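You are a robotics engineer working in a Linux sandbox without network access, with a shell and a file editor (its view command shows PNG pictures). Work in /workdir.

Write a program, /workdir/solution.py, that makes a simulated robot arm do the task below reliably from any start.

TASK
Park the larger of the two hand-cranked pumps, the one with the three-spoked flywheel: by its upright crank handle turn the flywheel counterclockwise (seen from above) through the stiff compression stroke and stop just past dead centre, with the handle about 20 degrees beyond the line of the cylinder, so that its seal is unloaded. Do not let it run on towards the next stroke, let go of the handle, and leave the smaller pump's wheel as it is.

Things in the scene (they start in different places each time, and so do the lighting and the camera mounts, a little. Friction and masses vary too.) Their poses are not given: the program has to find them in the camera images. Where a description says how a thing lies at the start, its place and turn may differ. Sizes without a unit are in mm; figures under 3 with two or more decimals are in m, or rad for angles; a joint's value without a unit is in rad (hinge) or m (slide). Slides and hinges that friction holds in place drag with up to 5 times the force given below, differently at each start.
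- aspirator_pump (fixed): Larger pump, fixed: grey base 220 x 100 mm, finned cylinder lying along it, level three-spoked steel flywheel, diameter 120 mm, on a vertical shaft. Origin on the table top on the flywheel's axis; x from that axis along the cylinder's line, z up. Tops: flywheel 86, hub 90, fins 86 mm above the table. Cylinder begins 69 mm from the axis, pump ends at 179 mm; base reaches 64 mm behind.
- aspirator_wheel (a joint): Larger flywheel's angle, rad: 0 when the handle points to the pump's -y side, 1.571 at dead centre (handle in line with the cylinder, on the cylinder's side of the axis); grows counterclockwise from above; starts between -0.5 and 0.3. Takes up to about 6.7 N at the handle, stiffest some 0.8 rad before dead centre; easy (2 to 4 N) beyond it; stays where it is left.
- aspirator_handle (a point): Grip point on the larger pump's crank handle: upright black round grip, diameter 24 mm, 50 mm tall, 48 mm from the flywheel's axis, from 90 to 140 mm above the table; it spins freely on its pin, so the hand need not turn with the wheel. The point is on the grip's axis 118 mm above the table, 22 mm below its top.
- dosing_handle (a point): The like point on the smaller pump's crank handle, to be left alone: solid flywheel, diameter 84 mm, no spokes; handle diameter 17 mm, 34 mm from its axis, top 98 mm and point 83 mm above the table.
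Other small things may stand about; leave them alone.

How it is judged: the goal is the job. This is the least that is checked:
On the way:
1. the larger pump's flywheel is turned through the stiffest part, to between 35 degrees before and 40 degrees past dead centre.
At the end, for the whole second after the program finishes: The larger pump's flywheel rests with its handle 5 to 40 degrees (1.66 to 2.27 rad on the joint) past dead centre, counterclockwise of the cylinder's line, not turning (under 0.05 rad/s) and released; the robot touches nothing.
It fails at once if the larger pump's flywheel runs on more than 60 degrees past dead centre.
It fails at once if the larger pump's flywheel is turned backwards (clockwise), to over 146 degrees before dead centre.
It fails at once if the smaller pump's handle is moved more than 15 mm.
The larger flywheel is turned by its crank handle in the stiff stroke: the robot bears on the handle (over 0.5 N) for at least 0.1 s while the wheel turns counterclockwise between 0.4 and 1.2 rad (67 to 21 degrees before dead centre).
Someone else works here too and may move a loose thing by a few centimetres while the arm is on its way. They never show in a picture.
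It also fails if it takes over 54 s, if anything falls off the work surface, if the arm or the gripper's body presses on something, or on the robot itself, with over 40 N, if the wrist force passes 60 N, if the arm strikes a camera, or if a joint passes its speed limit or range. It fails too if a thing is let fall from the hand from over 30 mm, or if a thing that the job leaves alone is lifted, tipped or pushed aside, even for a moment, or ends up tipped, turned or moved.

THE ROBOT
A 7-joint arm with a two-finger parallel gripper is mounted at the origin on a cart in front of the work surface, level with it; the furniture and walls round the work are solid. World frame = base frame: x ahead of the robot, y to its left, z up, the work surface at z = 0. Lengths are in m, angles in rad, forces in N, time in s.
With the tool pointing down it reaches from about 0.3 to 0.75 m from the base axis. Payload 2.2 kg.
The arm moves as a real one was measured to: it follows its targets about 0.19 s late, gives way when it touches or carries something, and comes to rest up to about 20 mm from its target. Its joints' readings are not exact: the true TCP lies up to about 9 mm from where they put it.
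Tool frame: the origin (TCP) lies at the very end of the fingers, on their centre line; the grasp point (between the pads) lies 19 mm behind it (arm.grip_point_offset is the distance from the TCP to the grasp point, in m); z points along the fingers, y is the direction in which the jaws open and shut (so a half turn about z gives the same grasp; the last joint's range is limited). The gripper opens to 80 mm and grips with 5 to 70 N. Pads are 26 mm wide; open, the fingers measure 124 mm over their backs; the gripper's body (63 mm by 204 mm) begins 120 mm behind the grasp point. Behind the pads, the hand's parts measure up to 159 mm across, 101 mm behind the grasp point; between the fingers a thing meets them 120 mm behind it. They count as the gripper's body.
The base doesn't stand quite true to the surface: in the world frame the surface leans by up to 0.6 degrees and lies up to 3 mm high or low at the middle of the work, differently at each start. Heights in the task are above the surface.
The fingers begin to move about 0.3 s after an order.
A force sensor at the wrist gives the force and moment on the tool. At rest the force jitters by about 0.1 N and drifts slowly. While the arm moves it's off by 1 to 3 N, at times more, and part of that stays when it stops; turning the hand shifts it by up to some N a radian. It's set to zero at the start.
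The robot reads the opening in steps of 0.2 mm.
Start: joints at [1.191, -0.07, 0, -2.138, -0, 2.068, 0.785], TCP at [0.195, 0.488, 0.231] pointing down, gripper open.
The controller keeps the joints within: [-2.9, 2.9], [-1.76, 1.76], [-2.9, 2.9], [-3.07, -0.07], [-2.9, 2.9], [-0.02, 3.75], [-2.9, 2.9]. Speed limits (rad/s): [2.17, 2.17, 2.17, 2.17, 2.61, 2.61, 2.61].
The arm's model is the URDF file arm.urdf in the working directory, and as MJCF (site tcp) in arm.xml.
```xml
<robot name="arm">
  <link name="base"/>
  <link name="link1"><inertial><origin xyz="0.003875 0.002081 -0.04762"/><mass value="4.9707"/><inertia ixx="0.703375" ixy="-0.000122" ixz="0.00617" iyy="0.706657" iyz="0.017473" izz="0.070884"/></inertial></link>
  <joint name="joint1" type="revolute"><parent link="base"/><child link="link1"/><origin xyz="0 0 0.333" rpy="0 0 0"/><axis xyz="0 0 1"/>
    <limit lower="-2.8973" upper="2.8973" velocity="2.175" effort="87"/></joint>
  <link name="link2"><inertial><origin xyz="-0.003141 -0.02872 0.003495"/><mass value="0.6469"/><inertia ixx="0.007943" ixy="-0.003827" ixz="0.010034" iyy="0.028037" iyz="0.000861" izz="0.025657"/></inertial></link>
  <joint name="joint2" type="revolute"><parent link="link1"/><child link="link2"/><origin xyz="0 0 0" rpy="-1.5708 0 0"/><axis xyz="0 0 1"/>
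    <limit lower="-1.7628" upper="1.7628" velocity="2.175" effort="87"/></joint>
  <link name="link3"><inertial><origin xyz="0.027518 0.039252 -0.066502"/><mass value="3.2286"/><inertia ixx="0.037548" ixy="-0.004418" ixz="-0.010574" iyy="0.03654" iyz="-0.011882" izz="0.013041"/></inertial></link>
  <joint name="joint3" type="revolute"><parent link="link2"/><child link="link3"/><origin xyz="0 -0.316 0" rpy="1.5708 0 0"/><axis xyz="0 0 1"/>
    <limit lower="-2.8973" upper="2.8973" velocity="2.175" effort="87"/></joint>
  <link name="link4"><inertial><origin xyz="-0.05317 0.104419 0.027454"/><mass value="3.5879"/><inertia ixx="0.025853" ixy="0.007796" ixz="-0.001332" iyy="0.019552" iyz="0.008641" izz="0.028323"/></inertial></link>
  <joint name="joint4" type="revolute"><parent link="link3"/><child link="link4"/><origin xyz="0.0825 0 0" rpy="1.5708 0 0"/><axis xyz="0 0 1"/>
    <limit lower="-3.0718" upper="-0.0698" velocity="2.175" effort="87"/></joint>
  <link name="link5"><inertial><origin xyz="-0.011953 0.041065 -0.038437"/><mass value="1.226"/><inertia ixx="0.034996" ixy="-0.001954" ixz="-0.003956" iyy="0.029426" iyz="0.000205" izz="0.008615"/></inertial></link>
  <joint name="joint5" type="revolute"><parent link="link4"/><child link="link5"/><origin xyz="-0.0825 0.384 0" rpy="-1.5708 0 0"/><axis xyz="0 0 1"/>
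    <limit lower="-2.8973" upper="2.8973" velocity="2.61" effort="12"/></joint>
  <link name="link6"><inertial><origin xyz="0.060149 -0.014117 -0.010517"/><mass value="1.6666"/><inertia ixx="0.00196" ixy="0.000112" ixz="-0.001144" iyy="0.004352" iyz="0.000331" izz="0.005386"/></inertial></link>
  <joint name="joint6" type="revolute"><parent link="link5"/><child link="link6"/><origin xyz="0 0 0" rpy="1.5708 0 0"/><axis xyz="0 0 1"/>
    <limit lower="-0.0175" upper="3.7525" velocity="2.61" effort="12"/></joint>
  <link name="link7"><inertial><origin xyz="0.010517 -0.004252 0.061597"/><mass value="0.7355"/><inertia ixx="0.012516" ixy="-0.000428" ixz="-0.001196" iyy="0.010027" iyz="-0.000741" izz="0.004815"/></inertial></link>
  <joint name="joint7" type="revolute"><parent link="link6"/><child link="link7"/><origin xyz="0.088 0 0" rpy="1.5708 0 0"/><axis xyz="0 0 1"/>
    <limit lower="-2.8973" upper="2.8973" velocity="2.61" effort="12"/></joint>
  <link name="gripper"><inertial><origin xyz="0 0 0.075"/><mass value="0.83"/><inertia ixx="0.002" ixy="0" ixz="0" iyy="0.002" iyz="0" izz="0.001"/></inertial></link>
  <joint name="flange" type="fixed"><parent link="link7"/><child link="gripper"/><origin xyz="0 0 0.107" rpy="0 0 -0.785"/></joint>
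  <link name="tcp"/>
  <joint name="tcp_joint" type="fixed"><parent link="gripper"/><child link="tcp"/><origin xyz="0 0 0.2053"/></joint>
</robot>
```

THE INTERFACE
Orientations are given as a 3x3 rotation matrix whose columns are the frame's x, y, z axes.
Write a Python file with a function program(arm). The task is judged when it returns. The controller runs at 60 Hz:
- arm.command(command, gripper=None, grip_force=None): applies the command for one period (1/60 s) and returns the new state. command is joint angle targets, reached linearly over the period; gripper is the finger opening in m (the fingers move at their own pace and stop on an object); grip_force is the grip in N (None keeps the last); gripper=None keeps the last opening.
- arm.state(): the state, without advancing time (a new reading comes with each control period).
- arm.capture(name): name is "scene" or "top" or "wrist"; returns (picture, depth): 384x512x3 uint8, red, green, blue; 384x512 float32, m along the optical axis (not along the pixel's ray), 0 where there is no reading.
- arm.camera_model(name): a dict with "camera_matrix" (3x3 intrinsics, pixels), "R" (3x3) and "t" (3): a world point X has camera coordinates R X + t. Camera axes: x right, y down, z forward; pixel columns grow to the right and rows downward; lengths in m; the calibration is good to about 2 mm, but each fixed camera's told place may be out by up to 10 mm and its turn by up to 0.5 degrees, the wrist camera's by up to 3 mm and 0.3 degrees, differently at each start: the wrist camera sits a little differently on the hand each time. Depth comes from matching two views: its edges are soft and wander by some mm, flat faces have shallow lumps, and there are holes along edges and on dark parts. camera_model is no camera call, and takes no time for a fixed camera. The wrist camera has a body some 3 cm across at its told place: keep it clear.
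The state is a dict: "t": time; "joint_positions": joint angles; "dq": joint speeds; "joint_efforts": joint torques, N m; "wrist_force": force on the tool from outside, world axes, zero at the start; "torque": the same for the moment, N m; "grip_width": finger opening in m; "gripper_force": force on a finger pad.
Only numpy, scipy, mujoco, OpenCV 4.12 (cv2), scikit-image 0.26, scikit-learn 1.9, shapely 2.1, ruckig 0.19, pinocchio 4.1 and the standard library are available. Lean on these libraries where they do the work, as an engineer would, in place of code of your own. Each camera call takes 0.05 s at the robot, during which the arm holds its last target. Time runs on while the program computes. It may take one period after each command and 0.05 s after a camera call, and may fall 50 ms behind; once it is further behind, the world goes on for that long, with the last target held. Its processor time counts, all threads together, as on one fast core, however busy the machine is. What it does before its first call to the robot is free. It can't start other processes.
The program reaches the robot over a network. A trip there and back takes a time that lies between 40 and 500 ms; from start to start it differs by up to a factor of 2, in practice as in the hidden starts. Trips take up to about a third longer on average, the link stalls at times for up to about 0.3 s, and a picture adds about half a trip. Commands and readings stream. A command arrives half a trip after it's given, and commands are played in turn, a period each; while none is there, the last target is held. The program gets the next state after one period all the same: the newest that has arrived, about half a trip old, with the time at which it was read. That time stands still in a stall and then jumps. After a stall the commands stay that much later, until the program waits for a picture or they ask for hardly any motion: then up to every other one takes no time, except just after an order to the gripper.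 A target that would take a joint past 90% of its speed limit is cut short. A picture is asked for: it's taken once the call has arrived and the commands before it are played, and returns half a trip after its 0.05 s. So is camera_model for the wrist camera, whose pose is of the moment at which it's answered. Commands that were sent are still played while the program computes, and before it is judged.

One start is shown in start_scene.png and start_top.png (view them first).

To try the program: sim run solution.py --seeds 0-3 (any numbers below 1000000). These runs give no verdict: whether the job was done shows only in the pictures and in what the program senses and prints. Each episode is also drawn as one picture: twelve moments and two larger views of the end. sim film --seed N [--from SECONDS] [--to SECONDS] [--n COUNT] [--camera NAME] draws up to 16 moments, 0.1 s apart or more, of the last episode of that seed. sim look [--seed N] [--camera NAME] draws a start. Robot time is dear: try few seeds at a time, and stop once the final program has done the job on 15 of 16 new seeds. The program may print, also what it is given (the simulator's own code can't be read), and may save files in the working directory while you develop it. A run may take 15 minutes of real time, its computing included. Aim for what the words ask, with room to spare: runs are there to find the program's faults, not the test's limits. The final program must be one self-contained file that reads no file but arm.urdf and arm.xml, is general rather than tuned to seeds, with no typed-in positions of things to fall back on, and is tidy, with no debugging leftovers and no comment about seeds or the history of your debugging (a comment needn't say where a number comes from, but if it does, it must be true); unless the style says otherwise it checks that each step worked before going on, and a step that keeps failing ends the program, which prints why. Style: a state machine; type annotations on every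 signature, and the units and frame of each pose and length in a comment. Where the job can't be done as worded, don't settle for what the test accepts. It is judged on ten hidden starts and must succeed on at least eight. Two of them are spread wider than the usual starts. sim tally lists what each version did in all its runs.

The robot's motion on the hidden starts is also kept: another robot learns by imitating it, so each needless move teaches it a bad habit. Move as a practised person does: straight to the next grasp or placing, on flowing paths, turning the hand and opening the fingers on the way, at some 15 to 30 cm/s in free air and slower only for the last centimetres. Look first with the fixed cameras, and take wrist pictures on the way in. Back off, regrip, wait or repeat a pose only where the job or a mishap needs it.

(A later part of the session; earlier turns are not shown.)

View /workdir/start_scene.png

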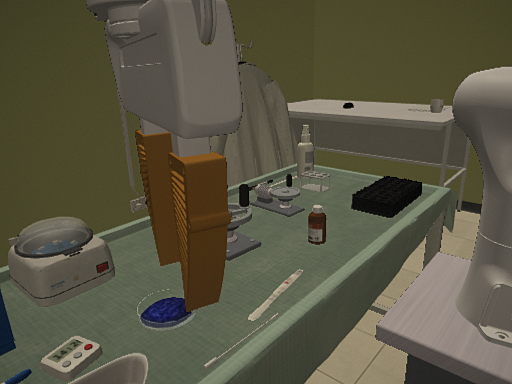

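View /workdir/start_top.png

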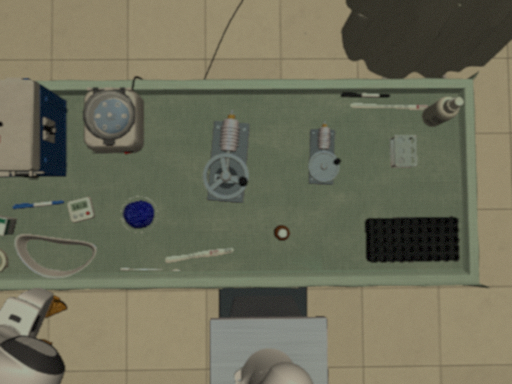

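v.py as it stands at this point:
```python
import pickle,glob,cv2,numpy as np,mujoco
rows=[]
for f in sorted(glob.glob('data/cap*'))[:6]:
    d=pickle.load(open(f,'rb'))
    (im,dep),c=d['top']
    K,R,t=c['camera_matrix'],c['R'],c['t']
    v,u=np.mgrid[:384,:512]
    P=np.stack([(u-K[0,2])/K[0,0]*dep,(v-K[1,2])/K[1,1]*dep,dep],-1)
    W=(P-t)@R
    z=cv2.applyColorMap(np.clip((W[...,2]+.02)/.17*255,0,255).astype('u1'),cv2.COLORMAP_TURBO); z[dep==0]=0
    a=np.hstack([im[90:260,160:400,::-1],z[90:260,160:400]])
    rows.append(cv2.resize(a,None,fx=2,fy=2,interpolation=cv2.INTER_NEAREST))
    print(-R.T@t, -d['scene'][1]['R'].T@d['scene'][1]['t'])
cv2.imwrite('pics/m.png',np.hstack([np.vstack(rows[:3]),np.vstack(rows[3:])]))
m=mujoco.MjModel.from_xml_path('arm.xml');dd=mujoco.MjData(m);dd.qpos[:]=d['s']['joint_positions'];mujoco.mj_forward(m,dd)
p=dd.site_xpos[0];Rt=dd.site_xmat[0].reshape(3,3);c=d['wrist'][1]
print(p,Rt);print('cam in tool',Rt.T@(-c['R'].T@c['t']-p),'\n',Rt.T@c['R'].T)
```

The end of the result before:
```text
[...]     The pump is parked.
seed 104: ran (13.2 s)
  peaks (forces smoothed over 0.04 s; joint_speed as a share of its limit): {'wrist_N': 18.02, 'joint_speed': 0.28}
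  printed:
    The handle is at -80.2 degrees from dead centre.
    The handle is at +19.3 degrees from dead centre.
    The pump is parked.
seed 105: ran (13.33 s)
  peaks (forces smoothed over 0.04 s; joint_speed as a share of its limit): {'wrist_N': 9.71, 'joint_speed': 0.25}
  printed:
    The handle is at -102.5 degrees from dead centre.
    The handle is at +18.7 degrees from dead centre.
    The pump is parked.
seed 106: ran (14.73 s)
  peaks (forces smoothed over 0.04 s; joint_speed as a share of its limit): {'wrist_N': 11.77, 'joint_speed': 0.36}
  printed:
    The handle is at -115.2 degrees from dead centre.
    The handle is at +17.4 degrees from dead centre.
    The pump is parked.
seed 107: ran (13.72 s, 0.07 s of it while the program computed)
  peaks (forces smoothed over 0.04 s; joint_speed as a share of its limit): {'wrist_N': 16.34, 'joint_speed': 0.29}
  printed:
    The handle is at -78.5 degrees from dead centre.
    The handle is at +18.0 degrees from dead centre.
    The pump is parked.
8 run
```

```bash
cd /workdir; sim run solution.py --seeds 108-115 | grep -v drawn; ls pics | tail -20
```

```text
seed 108: ran (12.88 s)
  peaks (forces smoothed over 0.04 s; joint_speed as a share of its limit): {'wrist_N': 19.15, 'joint_speed': 0.27}
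  printed:
    The handle is at -88.6 degrees from dead centre.
    The handle is at +17.2 degrees from dead centre.
    The pump is parked.
seed 109: ran (15.6 s)
  peaks (forces smoothed over 0.04 s; joint_speed as a share of its limit): {'wrist_N': 14.18, 'joint_speed': 0.34}
  printed:
    The handle is at -72.6 degrees from dead centre.
    The handle is at +15.1 degrees from dead centre.
    The pump is parked.
seed 110: ran (14.52 s)
  peaks (forces smoothed over 0.04 s; joint_speed as a share of its limit): {'wrist_N': 22.73, 'joint_speed': 0.34}
  printed:
    The handle is at -97.7 degrees from dead centre.
    The handle is at +22.7 degrees from dead centre.
    The pump is parked.
seed 111: ran (14.37 s)
  peaks (forces smoothed over 0.04 s; joint_speed as a share of its limit): {'wrist_N': 17.05, 'joint_speed': 0.31}
  printed:
    The handle is at -108.5 degrees from dead centre.
    The handle is at +18.6 degrees from dead centre.
    The pump is parked.
seed 112: ran (14.16 s)
  peaks (forces smoothed over 0.04 s; joint_speed as a share of its limit): {'wrist_N': 9.81, 'joint_speed': 0.32}
  printed:
    The handle is at -84.7 degrees from dead centre.
    The handle is at +21.7 degrees from dead centre.
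    The pump is parked.
seed 113: ran (14.69 s)
  peaks (forces smoothed over 0.04 s; joint_speed as a share of its limit): {'wrist_N': 15.83, 'joint_speed': 0.28}
  printed:
    The handle is at -86.4 degrees from dead centre.
    The handle is at +19.5 degrees from dead centre.
    The pump is parked.
seed 114: ran (15.44 s)
  peaks (forces smoothed over 0.04 s; joint_speed as a share of its limit): {'wrist_N': 11.75, 'joint_speed': 0.39}
  printed:
    The handle is at -112.8 degrees from dead centre.
    The handle is at +24.2 degrees from dead centre.
    The pump is parked.
seed 115: ran (14.56 s)
  peaks (forces smoothed over 0.04 s; joint_speed as a share of its limit): {'wrist_N': 18.3, 'joint_speed': 0.32}
  printed:
    The handle is at -97.8 degrees from dead centre.
    The handle is at +23.0 degrees from dead centre.
    The pump is parked.
8 run
film_38_108.png
film_38_109.png
film_38_110.png
film_38_111.png
film_38_112.png
film_38_113.png
film_38_114.png
film_38_115.png
film_9_0.png
film_9_1.png
film_9_2.png
look_1.png
look_2.png
look_3.png
look_4.png
look_5.png
look_6.png
look_7.png
look_8.png
m.png
```

```bash
cd /workdir; python -c "
import cv2,glob,numpy as np
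fs=[glob.glob(f'pics/film_*_{s}.png')[0] for s in range(100,116)]
ims=[]
for s,f in zip(range(100,116),fs):
    i=cv2.imread(f)[675:,:600];i=cv2.resize(i,(480,360));cv2.putText(i,str(s),(400,30),0,1,(0,0,255),2);ims.append(i)
cv2.imwrite('pics/m.png',np.vstack([np.hstack(ims[i:i+4]) for i in range(0,16,4)]))"; sim tally; sim film --seed 114 --from 4 --to 15.4 --n 16; cat solution.py
```

View /workdir/pics/m.png

View /workdir/pics/film_38_114.png

```text
version 1, cap.py: 6 runs, on seeds 0-5; peak wrist force 0 N, highest fall 0 mm, largest shift of a thing to be left alone 0 mm
version 2, probe.py: 3 runs, on seeds 0-2; peak wrist force 1 N, highest fall 0 mm, largest shift of a thing to be left alone 0 mm
version 3, dev.py: 3 runs, on seeds 0-2; peak wrist force 22 N, highest fall 0 mm, largest shift of a thing to be left alone 0 mm
version 4, dev.py: 4 runs, on seeds 1-4; peak wrist force 32 N, highest fall 0 mm, largest shift of a thing to be left alone 0 mm
version 5, dev.py: 3 runs, on seeds 2-4; peak wrist force 23 N, highest fall 0 mm, largest shift of a thing to be left alone 0 mm
version 6, dev.py: 3 runs, on seeds 10-12; peak wrist force 14 N, highest fall 0 mm, largest shift of a thing to be left alone 0 mm
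version 7, solution.py as it stands: 16 runs, on seeds 100-115; peak wrist force 23 N, highest fall 0 mm, largest shift of a thing to be left alone 0 mm
picture: /workdir/pics/part_0_114.png
"""Park the larger hand-cranked pump with its handle 20 degrees past dead centre.

The top camera finds the pump and the wrist camera refines it. The hand then takes the handle
from above, carries it round the flywheel's axis, lets go, rises and checks the wheel's angle.

Lengths are in m, angles in rad, forces in N and times in s. The "world frame" is the robot's
base frame. A "bearing" is an angle about the vertical, counterclockwise from the world's x axis.
"""
from collections import Counter
from dataclasses import dataclass
from enum import Enum, auto
from typing import Any, Callable, Iterator

import cv2
import mujoco
import numpy as np
from ruckig import InputParameter, Ruckig, Trajectory
from scipy.optimize import least_squares
from scipy.spatial.transform import Rotation

Array = np.ndarray

# The larger pump, m. Heights are above the table, radii from the flywheel's axis.
RIM_RADIUS = 0.054                 # middle of the flywheel's rim
RIM_TOP = 0.086
CRANK_RADIUS = 0.048
HANDLE_TOP = 0.140
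HANDLE_DIAMETER = 0.024
CYLINDER_SPAN = (0.075, 0.140)     # the radii between which the cylinder's line is measured

# The job.
PARK_ANGLE = np.radians(20.0)      # rad past dead centre
PARK_TOLERANCE = np.radians(9.0)   # rad; a wheel seen further off than this is turned again
RUN_ON = np.radians(4.5)           # rad that the wheel gains on its path as a long stroke eases
LOOK_HEIGHT = 0.195                # m, TCP above the table for wrist pictures
LOOK_SETBACK = 0.020               # m, TCP short of the handle, which brings the wheel into view
GRIP_HEIGHT = 0.102                # m, TCP above the table while it holds the handle
OPENING = 0.056                    # m between the pads on the way in and out
GRIP_FORCE = 55.0                  # N
CRANK_SPEED = 0.8                  # rad/s
STARTING_PUSH = 6.0                # N more at the handle, until a long stroke is under way
MAX_PUSH = 34.0                    # N at the handle that is fed forward at most
FREE_FORCE_LIMIT = 15.0            # N at the wrist that count as a collision in free air
HELD_FORCE_LIMIT = 45.0            # N at the wrist that count as a jam while cranking
MAX_TRIES = 3                      # of any one step

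# The arm. The springs and dampers act between its targets and its joints.
PERIOD = 1.0 / 60.0                # s
WORK_RADII = (0.26, 0.76)          # m from the base axis, tool down
JOINT_SPRINGS = np.array([40.0, 30.0, 50.0, 25.0, 35.0, 25.0, 10.0])   # N m/rad
JOINT_DAMPERS = np.array([4.0, 6.0, 5.0, 5.0, 3.0, 2.0, 1.0])          # N m s/rad
FLANGE_SPRINGS = np.array([400.0] * 3 + [15.0] * 3)                    # N/m, N m/rad
FLANGE_DAMPERS = np.array([37.0] * 3 + [2.0] * 3)                      # N s/m, N m s/rad
MAX_SPEED_STEP = 4.0 * PERIOD      # rad/s, the most change of speed per period that is fed forward
SMOOTHING = 0.2                    # s, time constant of the estimates of friction and drag


class StepFailed(Exception):
    """A step did not work; the message says why."""


def wrap(angle: float) -> float:
    """The same angle (rad) between -pi and pi."""
    return float((angle + np.pi) % (2 * np.pi) - np.pi)


def heading(bearing: float) -> Array:
    """Level unit vector (world frame) at a bearing (rad)."""
    return np.array([np.cos(bearing), np.sin(bearing), 0.0])


def bearing_of(vector: Array) -> float:
    """Bearing (rad) of a vector in the world frame."""
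    return float(np.arctan2(vector[1], vector[0]))


# ---------------------------------------------------------------------------------- Seeing

@dataclass
class Pump:
    """Where the larger pump stands and how its wheel is turned."""
    origin: Array     # m, world frame: the table top on the flywheel's axis
    cylinder: float   # rad, world frame: bearing of the cylinder from the axis
    crank: float      # rad, world frame: bearing of the handle from the axis

    def past_dead_centre(self) -> float:
        """How far (rad) the handle is counterclockwise of the cylinder's line."""
        return wrap(self.crank - self.cylinder)


def crank_point(origin: Array, bearing: float, height: float) -> Array:
    """Point (m, world frame) on the axis of a handle at `bearing` (rad), `height` m up."""
    return origin + CRANK_RADIUS * heading(bearing) + [0.0, 0.0, height]


class View:
    """A colour and depth picture, with every `stride`-th pixel as a point over the table."""

    def __init__(self, picture: Array, depth: Array, camera: dict[str, Array], stride: int) -> None:
        self.picture, self.camera = picture, camera
        matrix = camera["camera_matrix"]
        rows, columns = (stride * index for index in np.nonzero(depth[::stride, ::stride]))
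        rays = np.column_stack([(columns - matrix[0, 2]) / matrix[0, 0],
                                (rows - matrix[1, 2]) / matrix[1, 1], np.ones(len(rows))])
        points = np.einsum("ni,ij->nj", rays * depth[rows, columns, None] - camera["t"], camera["R"])
        in_front = (points[:, 0] > 0.2) & (np.hypot(points[:, 0], points[:, 1]) < 0.95)
        points = points[in_front & (points[:, 2] > -0.05)]   # m, world frame
        self.table = self._fit_table(points[::11])           # z = table . (x, y, 1), m, world frame
        self.xy = points[:, :2]                              # m, world frame
        self.height = points[:, 2] - (self.xy * self.table[:2]).sum(axis=1) - self.table[2]   # m

    @staticmethod
    def _fit_table(points: Array) -> Array:
        """The plane through those of the points (m, world frame) that lie on the table."""
        points = points[points[:, 2] < 0.04]
        if len(points) < 200:
            raise StepFailed("the table is not in the picture")
        design = np.column_stack([points[:, :2], np.ones(len(points))])
        plane = np.array([0.0, 0.0, np.median(points[:, 2])])
        for tolerance in (0.012, 0.007, 0.005, 0.004):   # m
            on = np.abs(points[:, 2] - design @ plane) < tolerance
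            plane = np.linalg.lstsq(design[on], points[on, 2], rcond=None)[0]
        return plane

    def between(self, low: float, high: float) -> Array:
        """x, y (m, world frame) of the points between two heights (m) above the table."""
        return self.xy[(self.height > low) & (self.height < high)]

    def wheel_level(self, origin: Array, inner: float, outer: float) -> Array:
        """Offsets (m, world axes) from `origin` of points as high as the wheel, between radii (m)."""
        offsets = self.between(RIM_TOP - 0.017, RIM_TOP + 0.008) - origin[:2]
        radius = np.linalg.norm(offsets, axis=1)
        return offsets[(radius > inner) & (radius < outer)]

    def brightness(self, point: Array) -> float:
        """Grey level, 0 to 255, where a point (m, world frame) shows in the picture."""
        pixel = self.camera["camera_matrix"] @ (self.camera["R"] @ point + self.camera["t"])
        return float(cv2.getRectSubPix(self.picture, (3, 3), tuple(pixel[:2] / pixel[2])).mean())


def find_axis(view: View) -> Array:
    """The table top (m, world frame) under the centre of an open ring the size of the flywheel."""
    cell = 0.003   # m
    raised = view.between(RIM_TOP - 0.020, HANDLE_TOP + 0.010)
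    if len(raised) < 100:
        raise StepFailed("nothing as tall as the flywheel is in the picture")
    corner = raised.min(axis=0)
    cells = ((raised - corner) / cell).astype(int)
    occupied = np.zeros(cells.max(axis=0) + 1, np.float32)
    occupied[cells[:, 0], cells[:, 1]] = 1.0

    radius = cell * np.hypot(*np.mgrid[-26:27, -26:27])
    template = np.zeros(radius.shape, np.float32)   # gaps between the spokes, rim, free air; m
    for inner, outer, weight in ((0.032, 0.044, -0.5), (0.050, 0.060, 1.0), (0.066, 0.076, -1.0)):
        band = (radius >= inner) & (radius <= outer)
        template[band] = weight / band.sum()
    match = cv2.filter2D(occupied, -1, template, borderType=cv2.BORDER_CONSTANT)
    if match.max() < 0.33:
        raise StepFailed("no spoked flywheel is in the picture")

    centre = corner + cell * (np.array(np.unravel_index(match.argmax(), match.shape)) + 0.5)
    for _ in range(2):
        rim = view.wheel_level(centre, RIM_RADIUS - 0.009, RIM_RADIUS + 0.009)
        if len(rim) < 50:
            raise StepFailed("too little of the flywheel's rim is in the picture")
        centre = centre + least_squares(
            lambda shift: np.linalg.norm(rim - shift, axis=1) - RIM_RADIUS, np.zeros(2)).x
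    return np.append(centre, view.table @ np.append(centre, 1.0))


def find_spokes(view: View, origin: Array) -> Array:
    """Bearings (rad) of the spokes round `origin` (m, world frame); one carries the handle."""
    offsets = view.wheel_level(origin, 0.020, 0.042)
    harmonic = np.exp(3j * np.arctan2(offsets[:, 1], offsets[:, 0])).sum()
    if len(offsets) < 20 or abs(harmonic) < 0.4 * len(offsets):
        raise StepFailed("the flywheel's spokes cannot be made out")
    return (np.angle(harmonic) + 2 * np.pi * np.arange(3)) / 3


def find_handle(view: View, origin: Array) -> float:
    """Bearing (rad) from `origin` (m, world frame) of the spoke that carries the black handle."""
    spokes = find_spokes(view, origin)
    greys = [view.brightness(crank_point(origin, spoke, HANDLE_TOP - 0.005)) for spoke in spokes]
    if min(greys) > 0.75 * np.median(greys):
        raise StepFailed("the black handle cannot be made out")
    return float(spokes[np.argmin(greys)])


def follow_handle(view: View, origin: Array, expected: float) -> float:
    """Bearing (rad) from `origin` (m, world frame) of the spoke on which the handle stands.

    If a finger hides the handle, it is the spoke nearest to the `expected` bearing (rad).
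    """
    spokes = find_spokes(view, origin)
    tall = view.between(HANDLE_TOP - 0.020, HANDLE_TOP + 0.008)
    places = [crank_point(origin, spoke, 0.0)[:2] for spoke in spokes]   # m, world frame
    counts = [np.sum(np.linalg.norm(tall - place, axis=1) < HANDLE_DIAMETER / 2) for place in places]
    if max(counts) >= 40:
        return float(spokes[np.argmax(counts)])
    return float(min(spokes, key=lambda spoke: abs(wrap(spoke - expected))))


def find_cylinder(view: View, origin: Array) -> float:
    """Bearing (rad) of the cylinder from the axis at `origin` (m, world frame)."""
    offsets = view.wheel_level(origin, *CYLINDER_SPAN)

    def aside(bearing: float) -> Array:
        """Each point's distance (m) from the ray at that bearing (rad)."""
        ahead = offsets @ heading(bearing)[:2] > 0.0
        return np.where(ahead, np.abs(offsets @ heading(bearing + np.pi / 2)[:2]), np.inf)

    def support(bearing: float) -> int:
        """Points on a cylinder at that bearing (rad), less those in the air beside it."""
        distance = aside(bearing)
        return int(np.sum(distance < 0.022) - np.sum((distance > 0.030) & (distance < 0.050)))

    best = max(np.radians(np.arange(-180, 180, 4)), key=support)
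    if support(best) < 120:
        raise StepFailed("the pump's cylinder cannot be made out")
    for _ in range(2):
        best = bearing_of(offsets[aside(best) < 0.032].mean(axis=0))
    return best


# ---------------------------------------------------------------------------------- Moving

def progress(length: float, speed: float, acceleration: float, braking: float) -> Iterator[float]:
    """Share (0 to 1) done after each period of a smooth move from rest to rest.

    `length` is in m or rad; `speed` is in the same per s, `acceleration` and `braking` per s^2.
    """
    length = max(length, 1e-6)
    limits = InputParameter(1)
    limits.current_position, limits.target_position = [0.0], [length]
    limits.max_acceleration, limits.min_acceleration = [acceleration], [-braking]
    limits.max_velocity, limits.max_jerk = [speed], [4.0 * acceleration]
    trajectory = Trajectory(1)
    Ruckig(1).calculate(limits, trajectory)
    for time in np.arange(PERIOD, trajectory.duration + PERIOD, PERIOD):
        yield trajectory.at_time(min(time, trajectory.duration))[0][0] / length


class ArmModel:
    """Kinematics and dynamics of the arm. Joints are in rad; Jacobians have world axes."""

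    def __init__(self) -> None:
        self.model = mujoco.MjModel.from_xml_path("arm.xml")
        self.data = mujoco.MjData(self.model)

    def pose(self, joints: Array) -> tuple[Array, Array]:
        """Position (m) and orientation of the TCP, world frame."""
        self.data.qpos[:] = joints
        mujoco.mj_kinematics(self.model, self.data)
        return self.data.site_xpos[0].copy(), self.data.site_xmat[0].reshape(3, 3).copy()

    def jacobian(self, joints: Array, body: str | None = None) -> Array:
        """6 x 7 Jacobian of a body's origin, or of the TCP."""
        point = self.pose(joints)[0]
        if body is not None:
            point = self.data.body(body).xpos
        mujoco.mj_comPos(self.model, self.data)
        jacobian = np.zeros((6, 7))
        mujoco.mj_jac(self.model, self.data, jacobian[:3], jacobian[3:], point,
                      self.model.body("gripper").id)
        return jacobian

    def own_weight(self, joints: Array) -> Array:
        """Joint torques (N m) that hold the arm up."""
        self.data.qpos[:] = joints
        mujoco.mj_forward(self.model, self.data)
        return self.data.qfrc_bias.copy()

    def inertia_torque(self, joints: Array, speed_change: Array) -> Array:
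        """Joint torques (N m) that change the joints' speeds by so many rad/s in one period."""
        self.data.qpos[:] = joints
        mujoco.mj_forward(self.model, self.data)
        torque = np.zeros(7)
        mujoco.mj_mulM(self.model, self.data, torque, speed_change / PERIOD)
        return torque

    def impedance(self, joints: Array) -> tuple[Array, Array]:
        """7 x 7 stiffness (N m/rad) towards the targets and damping (N m s/rad) of the joints."""
        flange = self.jacobian(joints, "gripper")
        return (np.diag(JOINT_SPRINGS) + flange.T @ np.diag(FLANGE_SPRINGS) @ flange,
                np.diag(JOINT_DAMPERS) + flange.T @ np.diag(FLANGE_DAMPERS) @ flange)
< truncated lines 294-305 >
...atrix(wanted @ turn.T).as_rotvec())
            joints[moving] += np.linalg.solve(self.jacobian(joints)[:, moving], error)
        return joints


class Hand:
    """Leads the downward-pointing hand along a path, one control period at a time.

    The arm is a spring between its targets and its joints. Each target is therefore set as far
    off the path as it takes to overcome inertia, damping and friction and to give a wanted push.
    """

    def __init__(self, arm: Any) -> None:
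        self.arm = arm
        self.model = ArmModel()
        self.state = arm.state()
        measured = self.state["joint_positions"]
        self.goal, turn = self.model.pose(measured)   # m, world frame: the TCP's place on the path
        self.yaw = bearing_of(turn[:, 0])             # rad, bearing of the tool's x axis
        self.joints = self.model.solve(measured, self.goal, self.yaw)   # rad, on the path
        self.speeds = np.zeros(7)                     # rad/s, along the path
        self.last_dq = self.state["dq"]               # rad/s, the reading before the present one
        self.target = measured                        # rad, last sent to the arm
        self.effort_zero = np.zeros(7)                # N m
        self.force_zero = np.zeros(3)                 # N, world axes
        self.friction = self._drive_torque()          # N m that the joints themselves take
        self.opening: float | None = None             # m, the order to the fingers

        camera = arm.camera_model("wrist")            # kept as camera coordinates of the tool frame
        self.mount = {"camera_matrix": camera["camera_matrix"], "R": camera["R"] @ turn,
                      "t": camera["R"] @ self.goal + camera["t"]}

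    def position(self) -> Array:
        """Where the joints' readings put the TCP, m, world frame."""
        return self.model.pose(self.state["joint_positions"])[0]

    def force(self) -> Array:
        """Force on the tool from outside, N, world axes."""
        return self.state["wrist_force"] - self.force_zero

    def _drive_torque(self) -> Array:
        """Joint efforts (N m) beyond those that carry the arm's weight."""
        weight = self.model.own_weight(self.state["joint_positions"])
        return self.state["joint_efforts"] - weight - self.effort_zero

    def zero_sensors(self) -> None:
        """Take out the sensors' offsets. The hand must be free and its last target played."""
        measured = self.state["joint_positions"]
        stiffness, damping = self.model.impedance(measured)
        expected = stiffness @ (self.target - measured) - damping @ self.state["dq"]   # N m
        self.effort_zero += self._drive_torque() - expected
        self.force_zero += self.force()

    def _update_friction(self, in_contact: bool) -> None:
        """Follow the part of the joint efforts that weight, inertia and contact do not explain."""
        measured, dq = self.state["joint_positions"], self.state["dq"]
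        torque = self._drive_torque() - self.model.inertia_torque(measured, dq - self.last_dq)
        if in_contact:
            torque += self.model.jacobian(measured)[:3].T @ self.force()
        self.friction += (torque - self.friction) * PERIOD / SMOOTHING
        self.last_dq = dq

    def step(self, goal: Array, yaw: float, push: Array | None = None) -> None:
        """Go on to `goal` (m, world frame) and `yaw` (rad) within one period.

        `push` (N, world axes) is given while the hand may be in contact. It then exerts that
        force and yields to all others; with None it is taken to be in free air.
        """
        self._update_friction(in_contact=push is not None)
        joints = self.model.solve(self.joints, goal, yaw)
        speeds = (joints - self.joints) / PERIOD
        stiffness, damping = self.model.impedance(joints)
        needed = self.friction + damping @ speeds   # N m
        speed_change = np.clip(speeds - self.speeds, -MAX_SPEED_STEP, MAX_SPEED_STEP)
        needed += self.model.inertia_torque(joints, speed_change)
        if push is not None:
            needed += self.model.jacobian(joints)[:3].T @ push
        self.joints, self.speeds, self.goal, self.yaw = joints, speeds, goal, yaw
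        self.target = joints + np.linalg.solve(stiffness, needed)
        self.state = self.arm.command(self.target, gripper=self.opening, grip_force=GRIP_FORCE)

    def check_force(self, limit: float) -> None:
        """Fail if the force on the tool is over `limit` N."""
        force = np.linalg.norm(self.force())
        if force > limit:
            raise StepFailed(f"the hand met a force of {force:.0f} N")

    def hold_until(self, done: Callable[[], bool], timeout: float, push: Array | None = None) -> bool:
        """Stay until `done`, for at most `timeout` s, and tell if it came; `push` as in `step`."""
        for _ in range(round(timeout / PERIOD)):
            if done():
                return True
            self.step(self.goal, self.yaw, push)
        return done()

    def wrist_view(self) -> View:
        """A wrist picture, placed in the world frame by the joints' readings."""
        self.hold_until(lambda: np.abs(self.state["dq"]).max() < 0.12, 1.0)   # rad/s, s
        picture, depth = self.arm.capture("wrist")
        self.state = self.arm.state()
        position, turn = self.model.pose(self.state["joint_positions"])
        rotation = self.mount["R"] @ turn.T
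        camera = {**self.mount, "R": rotation, "t": self.mount["t"] - rotation @ position}
        return View(picture, depth, camera, stride=2)


# ---------------------------------------------------------------------------------- The job

class Step(Enum):
    """The states of the job."""
    SURVEY = auto()
    APPROACH = auto()
    LOOK = auto()
    REACH = auto()
    GRIP = auto()
    CRANK = auto()
    RELEASE = auto()
    RISE = auto()
    DONE = auto()
    ABANDONED = auto()


AFTER_FAILURE = {
    Step.SURVEY: Step.SURVEY,
    Step.APPROACH: Step.ABANDONED,
    Step.LOOK: Step.LOOK,
    Step.REACH: Step.RELEASE,
    Step.GRIP: Step.RELEASE,
    Step.CRANK: Step.RELEASE,
    Step.RELEASE: Step.RELEASE,
    Step.RISE: Step.ABANDONED,
}


class Job:
    """The state machine. Each state's method returns the next state or raises StepFailed."""

    pump: Pump

    def __init__(self, arm: Any) -> None:
        self.arm = arm
        self.hand = Hand(arm)
        self.push = np.zeros(3)   # N, world axes: what the hand is exerting on the handle
        self.reaches = 0

    def run(self) -> None:
        """Go through the states until the job is done or has to be given up."""
        actions = {Step.SURVEY: self.survey, Step.APPROACH: self.approach, Step.LOOK: self.look,
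                   Step.REACH: self.reach, Step.GRIP: self.grip, Step.CRANK: self.crank,
                   Step.RELEASE: self.release, Step.RISE: self.rise}
        failures: Counter[Step] = Counter()
        step = Step.SURVEY
        while step in actions:
            try:
                step = actions[step]()
            except StepFailed as reason:
                print(f"{step.name} failed: {reason}")
                failures[step] += 1
                retry = AFTER_FAILURE[step]
                step = Step.ABANDONED if retry is step and failures[step] >= MAX_TRIES else retry
        print("The pump is parked." if step is Step.DONE else "Gave up without parking the pump.")

    def survey(self) -> Step:
        """Find the pump with the top camera."""
        view = View(*self.arm.capture("top"), self.arm.camera_model("top"), stride=1)
        origin = find_axis(view)
        self.pump = Pump(origin, find_cylinder(view, origin), find_handle(view, origin))
        for bearing in (self.pump.crank, self.pump.cylinder):
            if not WORK_RADII[0] < np.hypot(*crank_point(origin, bearing, 0.0)[:2]) < WORK_RADII[1]:
                raise StepFailed("the handle's path is out of reach")
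        return Step.APPROACH

    def approach(self) -> Step:
        """Go straight to above the handle, turning the jaws square to the cylinder's line."""
        hand, pump = self.hand, self.pump
        outward = bearing_of(pump.origin)
        yaw = outward + wrap(2 * (pump.cylinder - outward)) / 2   # rad; a half turn is the same grasp
        end = crank_point(pump.origin, pump.crank, 0.0) - LOOK_SETBACK * heading(yaw)   # m, world frame
        end[2] = LOOK_HEIGHT
        start, start_yaw = hand.goal, hand.yaw
        hand.opening = OPENING
        for share in progress(np.linalg.norm(end - start), speed=0.28, acceleration=0.5, braking=0.5):
            hand.step(start + share * (end - start), start_yaw + share * (yaw - start_yaw))
            hand.check_force(FREE_FORCE_LIMIT)
        return Step.LOOK

    def look(self) -> Step:
        """Measure the wheel with the wrist camera, and decide whether it has to be turned."""
        view = self.hand.wrist_view()
        self.hand.zero_sensors()
        origin = find_axis(view)
        if np.linalg.norm(origin - self.pump.origin) > 0.05:   # m
            raise StepFailed("the wrist camera does not see the flywheel where it should be")
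        self.pump = Pump(origin, self.pump.cylinder, follow_handle(view, origin, self.pump.crank))
        angle = self.pump.past_dead_centre()
        print(f"The handle is at {np.degrees(angle):+.1f} degrees from dead centre.")
        if abs(angle - PARK_ANGLE) < PARK_TOLERANCE:
            return Step.DONE
        if self.reaches >= MAX_TRIES:
            print(f"The wheel is still not parked after {MAX_TRIES} tries.")
            return Step.ABANDONED
        return Step.REACH

    def reach(self) -> Step:
        """Curve over the handle and down until the fingers stand astride it."""
        hand = self.hand
        self.reaches += 1
        start = hand.goal                                                     # m, world frame
        end = crank_point(self.pump.origin, self.pump.crank, GRIP_HEIGHT)     # m, world frame

        def lined_up() -> bool:
            """Whether the hand is over the handle and has run into nothing."""
            hand.check_force(FREE_FORCE_LIMIT)
            return bool(np.linalg.norm((hand.position() - end)[:2]) < 0.006)   # m

        for share in progress(np.linalg.norm(end - start), speed=0.16, acceleration=0.35, braking=0.3):
            left = (1.0 - share) ** np.array([4, 4, 1])   # the sideways part is over first
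            hand.step(end + left * (start - end), hand.yaw)
            if lined_up() and share > 0.93:
                hand.opening = 0.0   # the fingers answer late: they start as the hand arrives
        if hand.opening != 0.0 and not hand.hold_until(lined_up, 2.0):
            raise StepFailed("the hand did not get to the handle")
        return Step.GRIP

    def grip(self) -> Step:
        """Close on the handle, yielding to it, and check that it is between the pads."""
        hand = self.hand
        hand.opening = 0.0
        closed = hand.hold_until(lambda: hand.state["gripper_force"] > 0.5 * GRIP_FORCE, 2.5, self.push)
        width = hand.state["grip_width"]   # m
        if not closed or abs(width - HANDLE_DIAMETER) > 0.008:
            raise StepFailed(f"the fingers stopped at {1000 * width:.0f} mm, not on the handle")
        return Step.CRANK

    def crank(self) -> Step:
        """Carry the handle round to the parking angle.

        The drag felt at the wrist is fed forward along the circle, so the push eases as the
        stroke does and the wheel is not thrown on.
        """
        hand, pump = self.hand, self.pump
        long_stroke = PARK_ANGLE - pump.past_dead_centre() > np.pi / 4
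        aim = PARK_ANGLE - RUN_ON if long_stroke else PARK_ANGLE   # rad past dead centre
        first, sweep = pump.crank, aim - pump.past_dead_centre()   # rad
        sense = np.sign(sweep)
        centre = hand.position() - CRANK_RADIUS * heading(first)   # m, world frame: of the TCP's circle
        misfit = hand.goal - hand.position()   # m, world axes: how far the grip drew the hand aside
        drag = 0.0                             # N along the way of turning

        def advance(share: float) -> None:
            """One period of leading the handle to that share of the sweep, with the checks on it."""
            nonlocal drag
            bearing = first + share * sweep   # rad
            pump.crank = bearing_of(hand.position() - centre)
            felt = -hand.force() @ heading(pump.crank + sense * np.pi / 2)
            if long_stroke and abs(wrap(pump.crank - first)) < np.radians(3.0):
                felt += STARTING_PUSH
            drag += (min(felt, MAX_PUSH) - drag) * PERIOD / SMOOTHING
            lag = wrap(bearing - pump.crank)   # rad; partly real, partly the age of the reading
            self.push = drag * heading(bearing - lag / 2 + sense * np.pi / 2)
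            goal = centre + CRANK_RADIUS * heading(bearing) + (1.0 - share) * misfit   # m, world frame
            hand.step(goal, hand.yaw, self.push)
            hand.check_force(HELD_FORCE_LIMIT)
            if hand.state["grip_width"] < 0.5 * HANDLE_DIAMETER:
                raise StepFailed("the handle slipped out of the fingers")
            if abs(lag) > np.radians(80.0):
                raise StepFailed("the wheel does not follow")

        for share in progress(abs(sweep), CRANK_SPEED, acceleration=0.9, braking=0.45):
            advance(share)
        for _ in range(round(4.0 / PERIOD)):
            if sense * (aim - pump.past_dead_centre()) < np.radians(2.0):
                return Step.RELEASE
            advance(1.0)
        raise StepFailed("the wheel stopped short")

    def release(self) -> Step:
        """Take the load off the arm while the fingers get going, so that it does not spring."""
        hand = self.hand
        hand.opening = OPENING
        start, end = hand.goal, hand.position()   # m, world frame
        push, self.push = self.push, np.zeros(3)
        for share in (1.0 - np.cos(np.linspace(0.0, np.pi, round(0.25 / PERIOD)))) / 2:
            hand.step(start + share * (end - start), hand.yaw, (1.0 - share) * push)
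        clear = HANDLE_DIAMETER + 0.006           # m between the pads
        if not hand.hold_until(lambda: hand.state["grip_width"] > clear, 2.0, self.push):
            raise StepFailed("the fingers did not open")
        return Step.RISE

    def rise(self) -> Step:
        """Lift the fingers straight off the handle."""
        hand = self.hand
        start = hand.goal                                         # m, world frame
        lift = self.pump.origin[2] + LOOK_HEIGHT - start[2]       # m
        for share in progress(abs(lift), speed=0.2, acceleration=0.5, braking=0.5):
            hand.step(start + [0.0, 0.0, share * lift], hand.yaw)
            hand.check_force(HELD_FORCE_LIMIT)
        return Step.LOOK


def program(arm: Any) -> None:
    """Park the larger pump."""
    cv2.setNumThreads(1)
    Job(arm).run()
```

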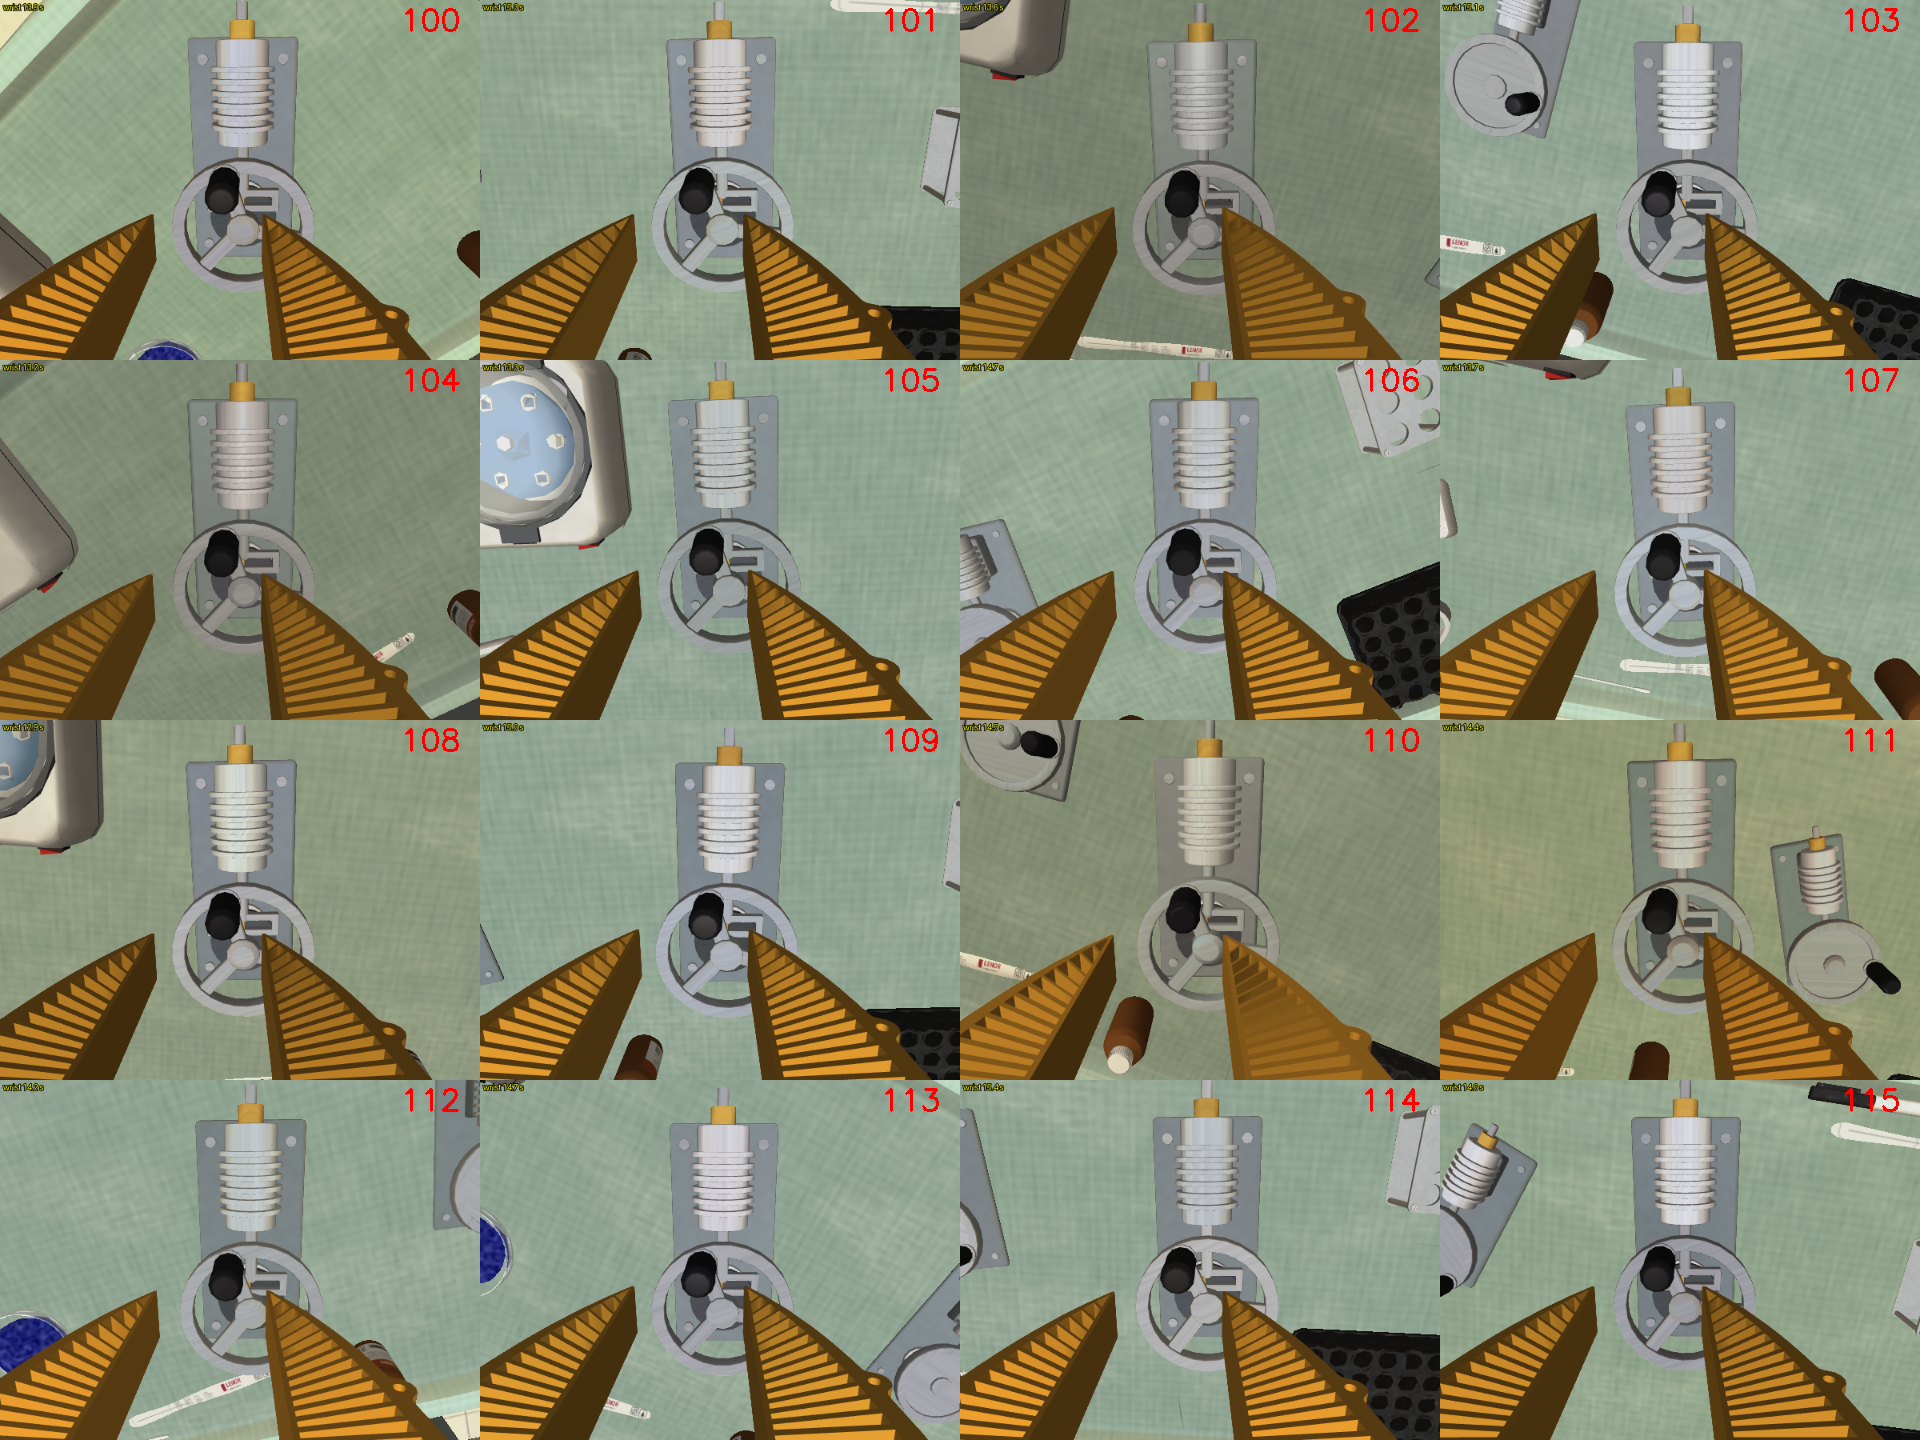

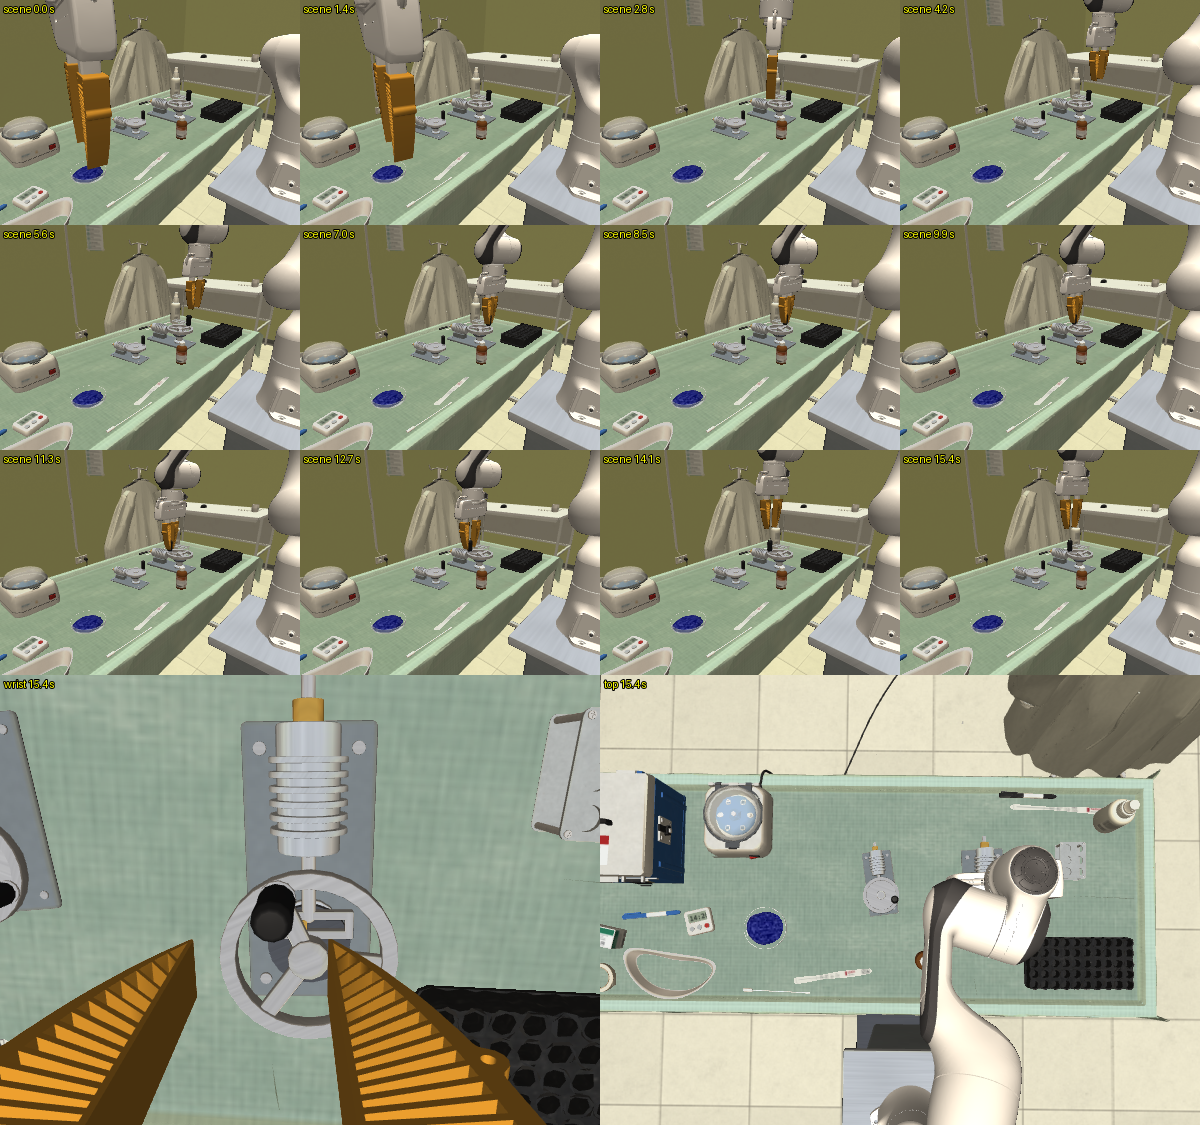

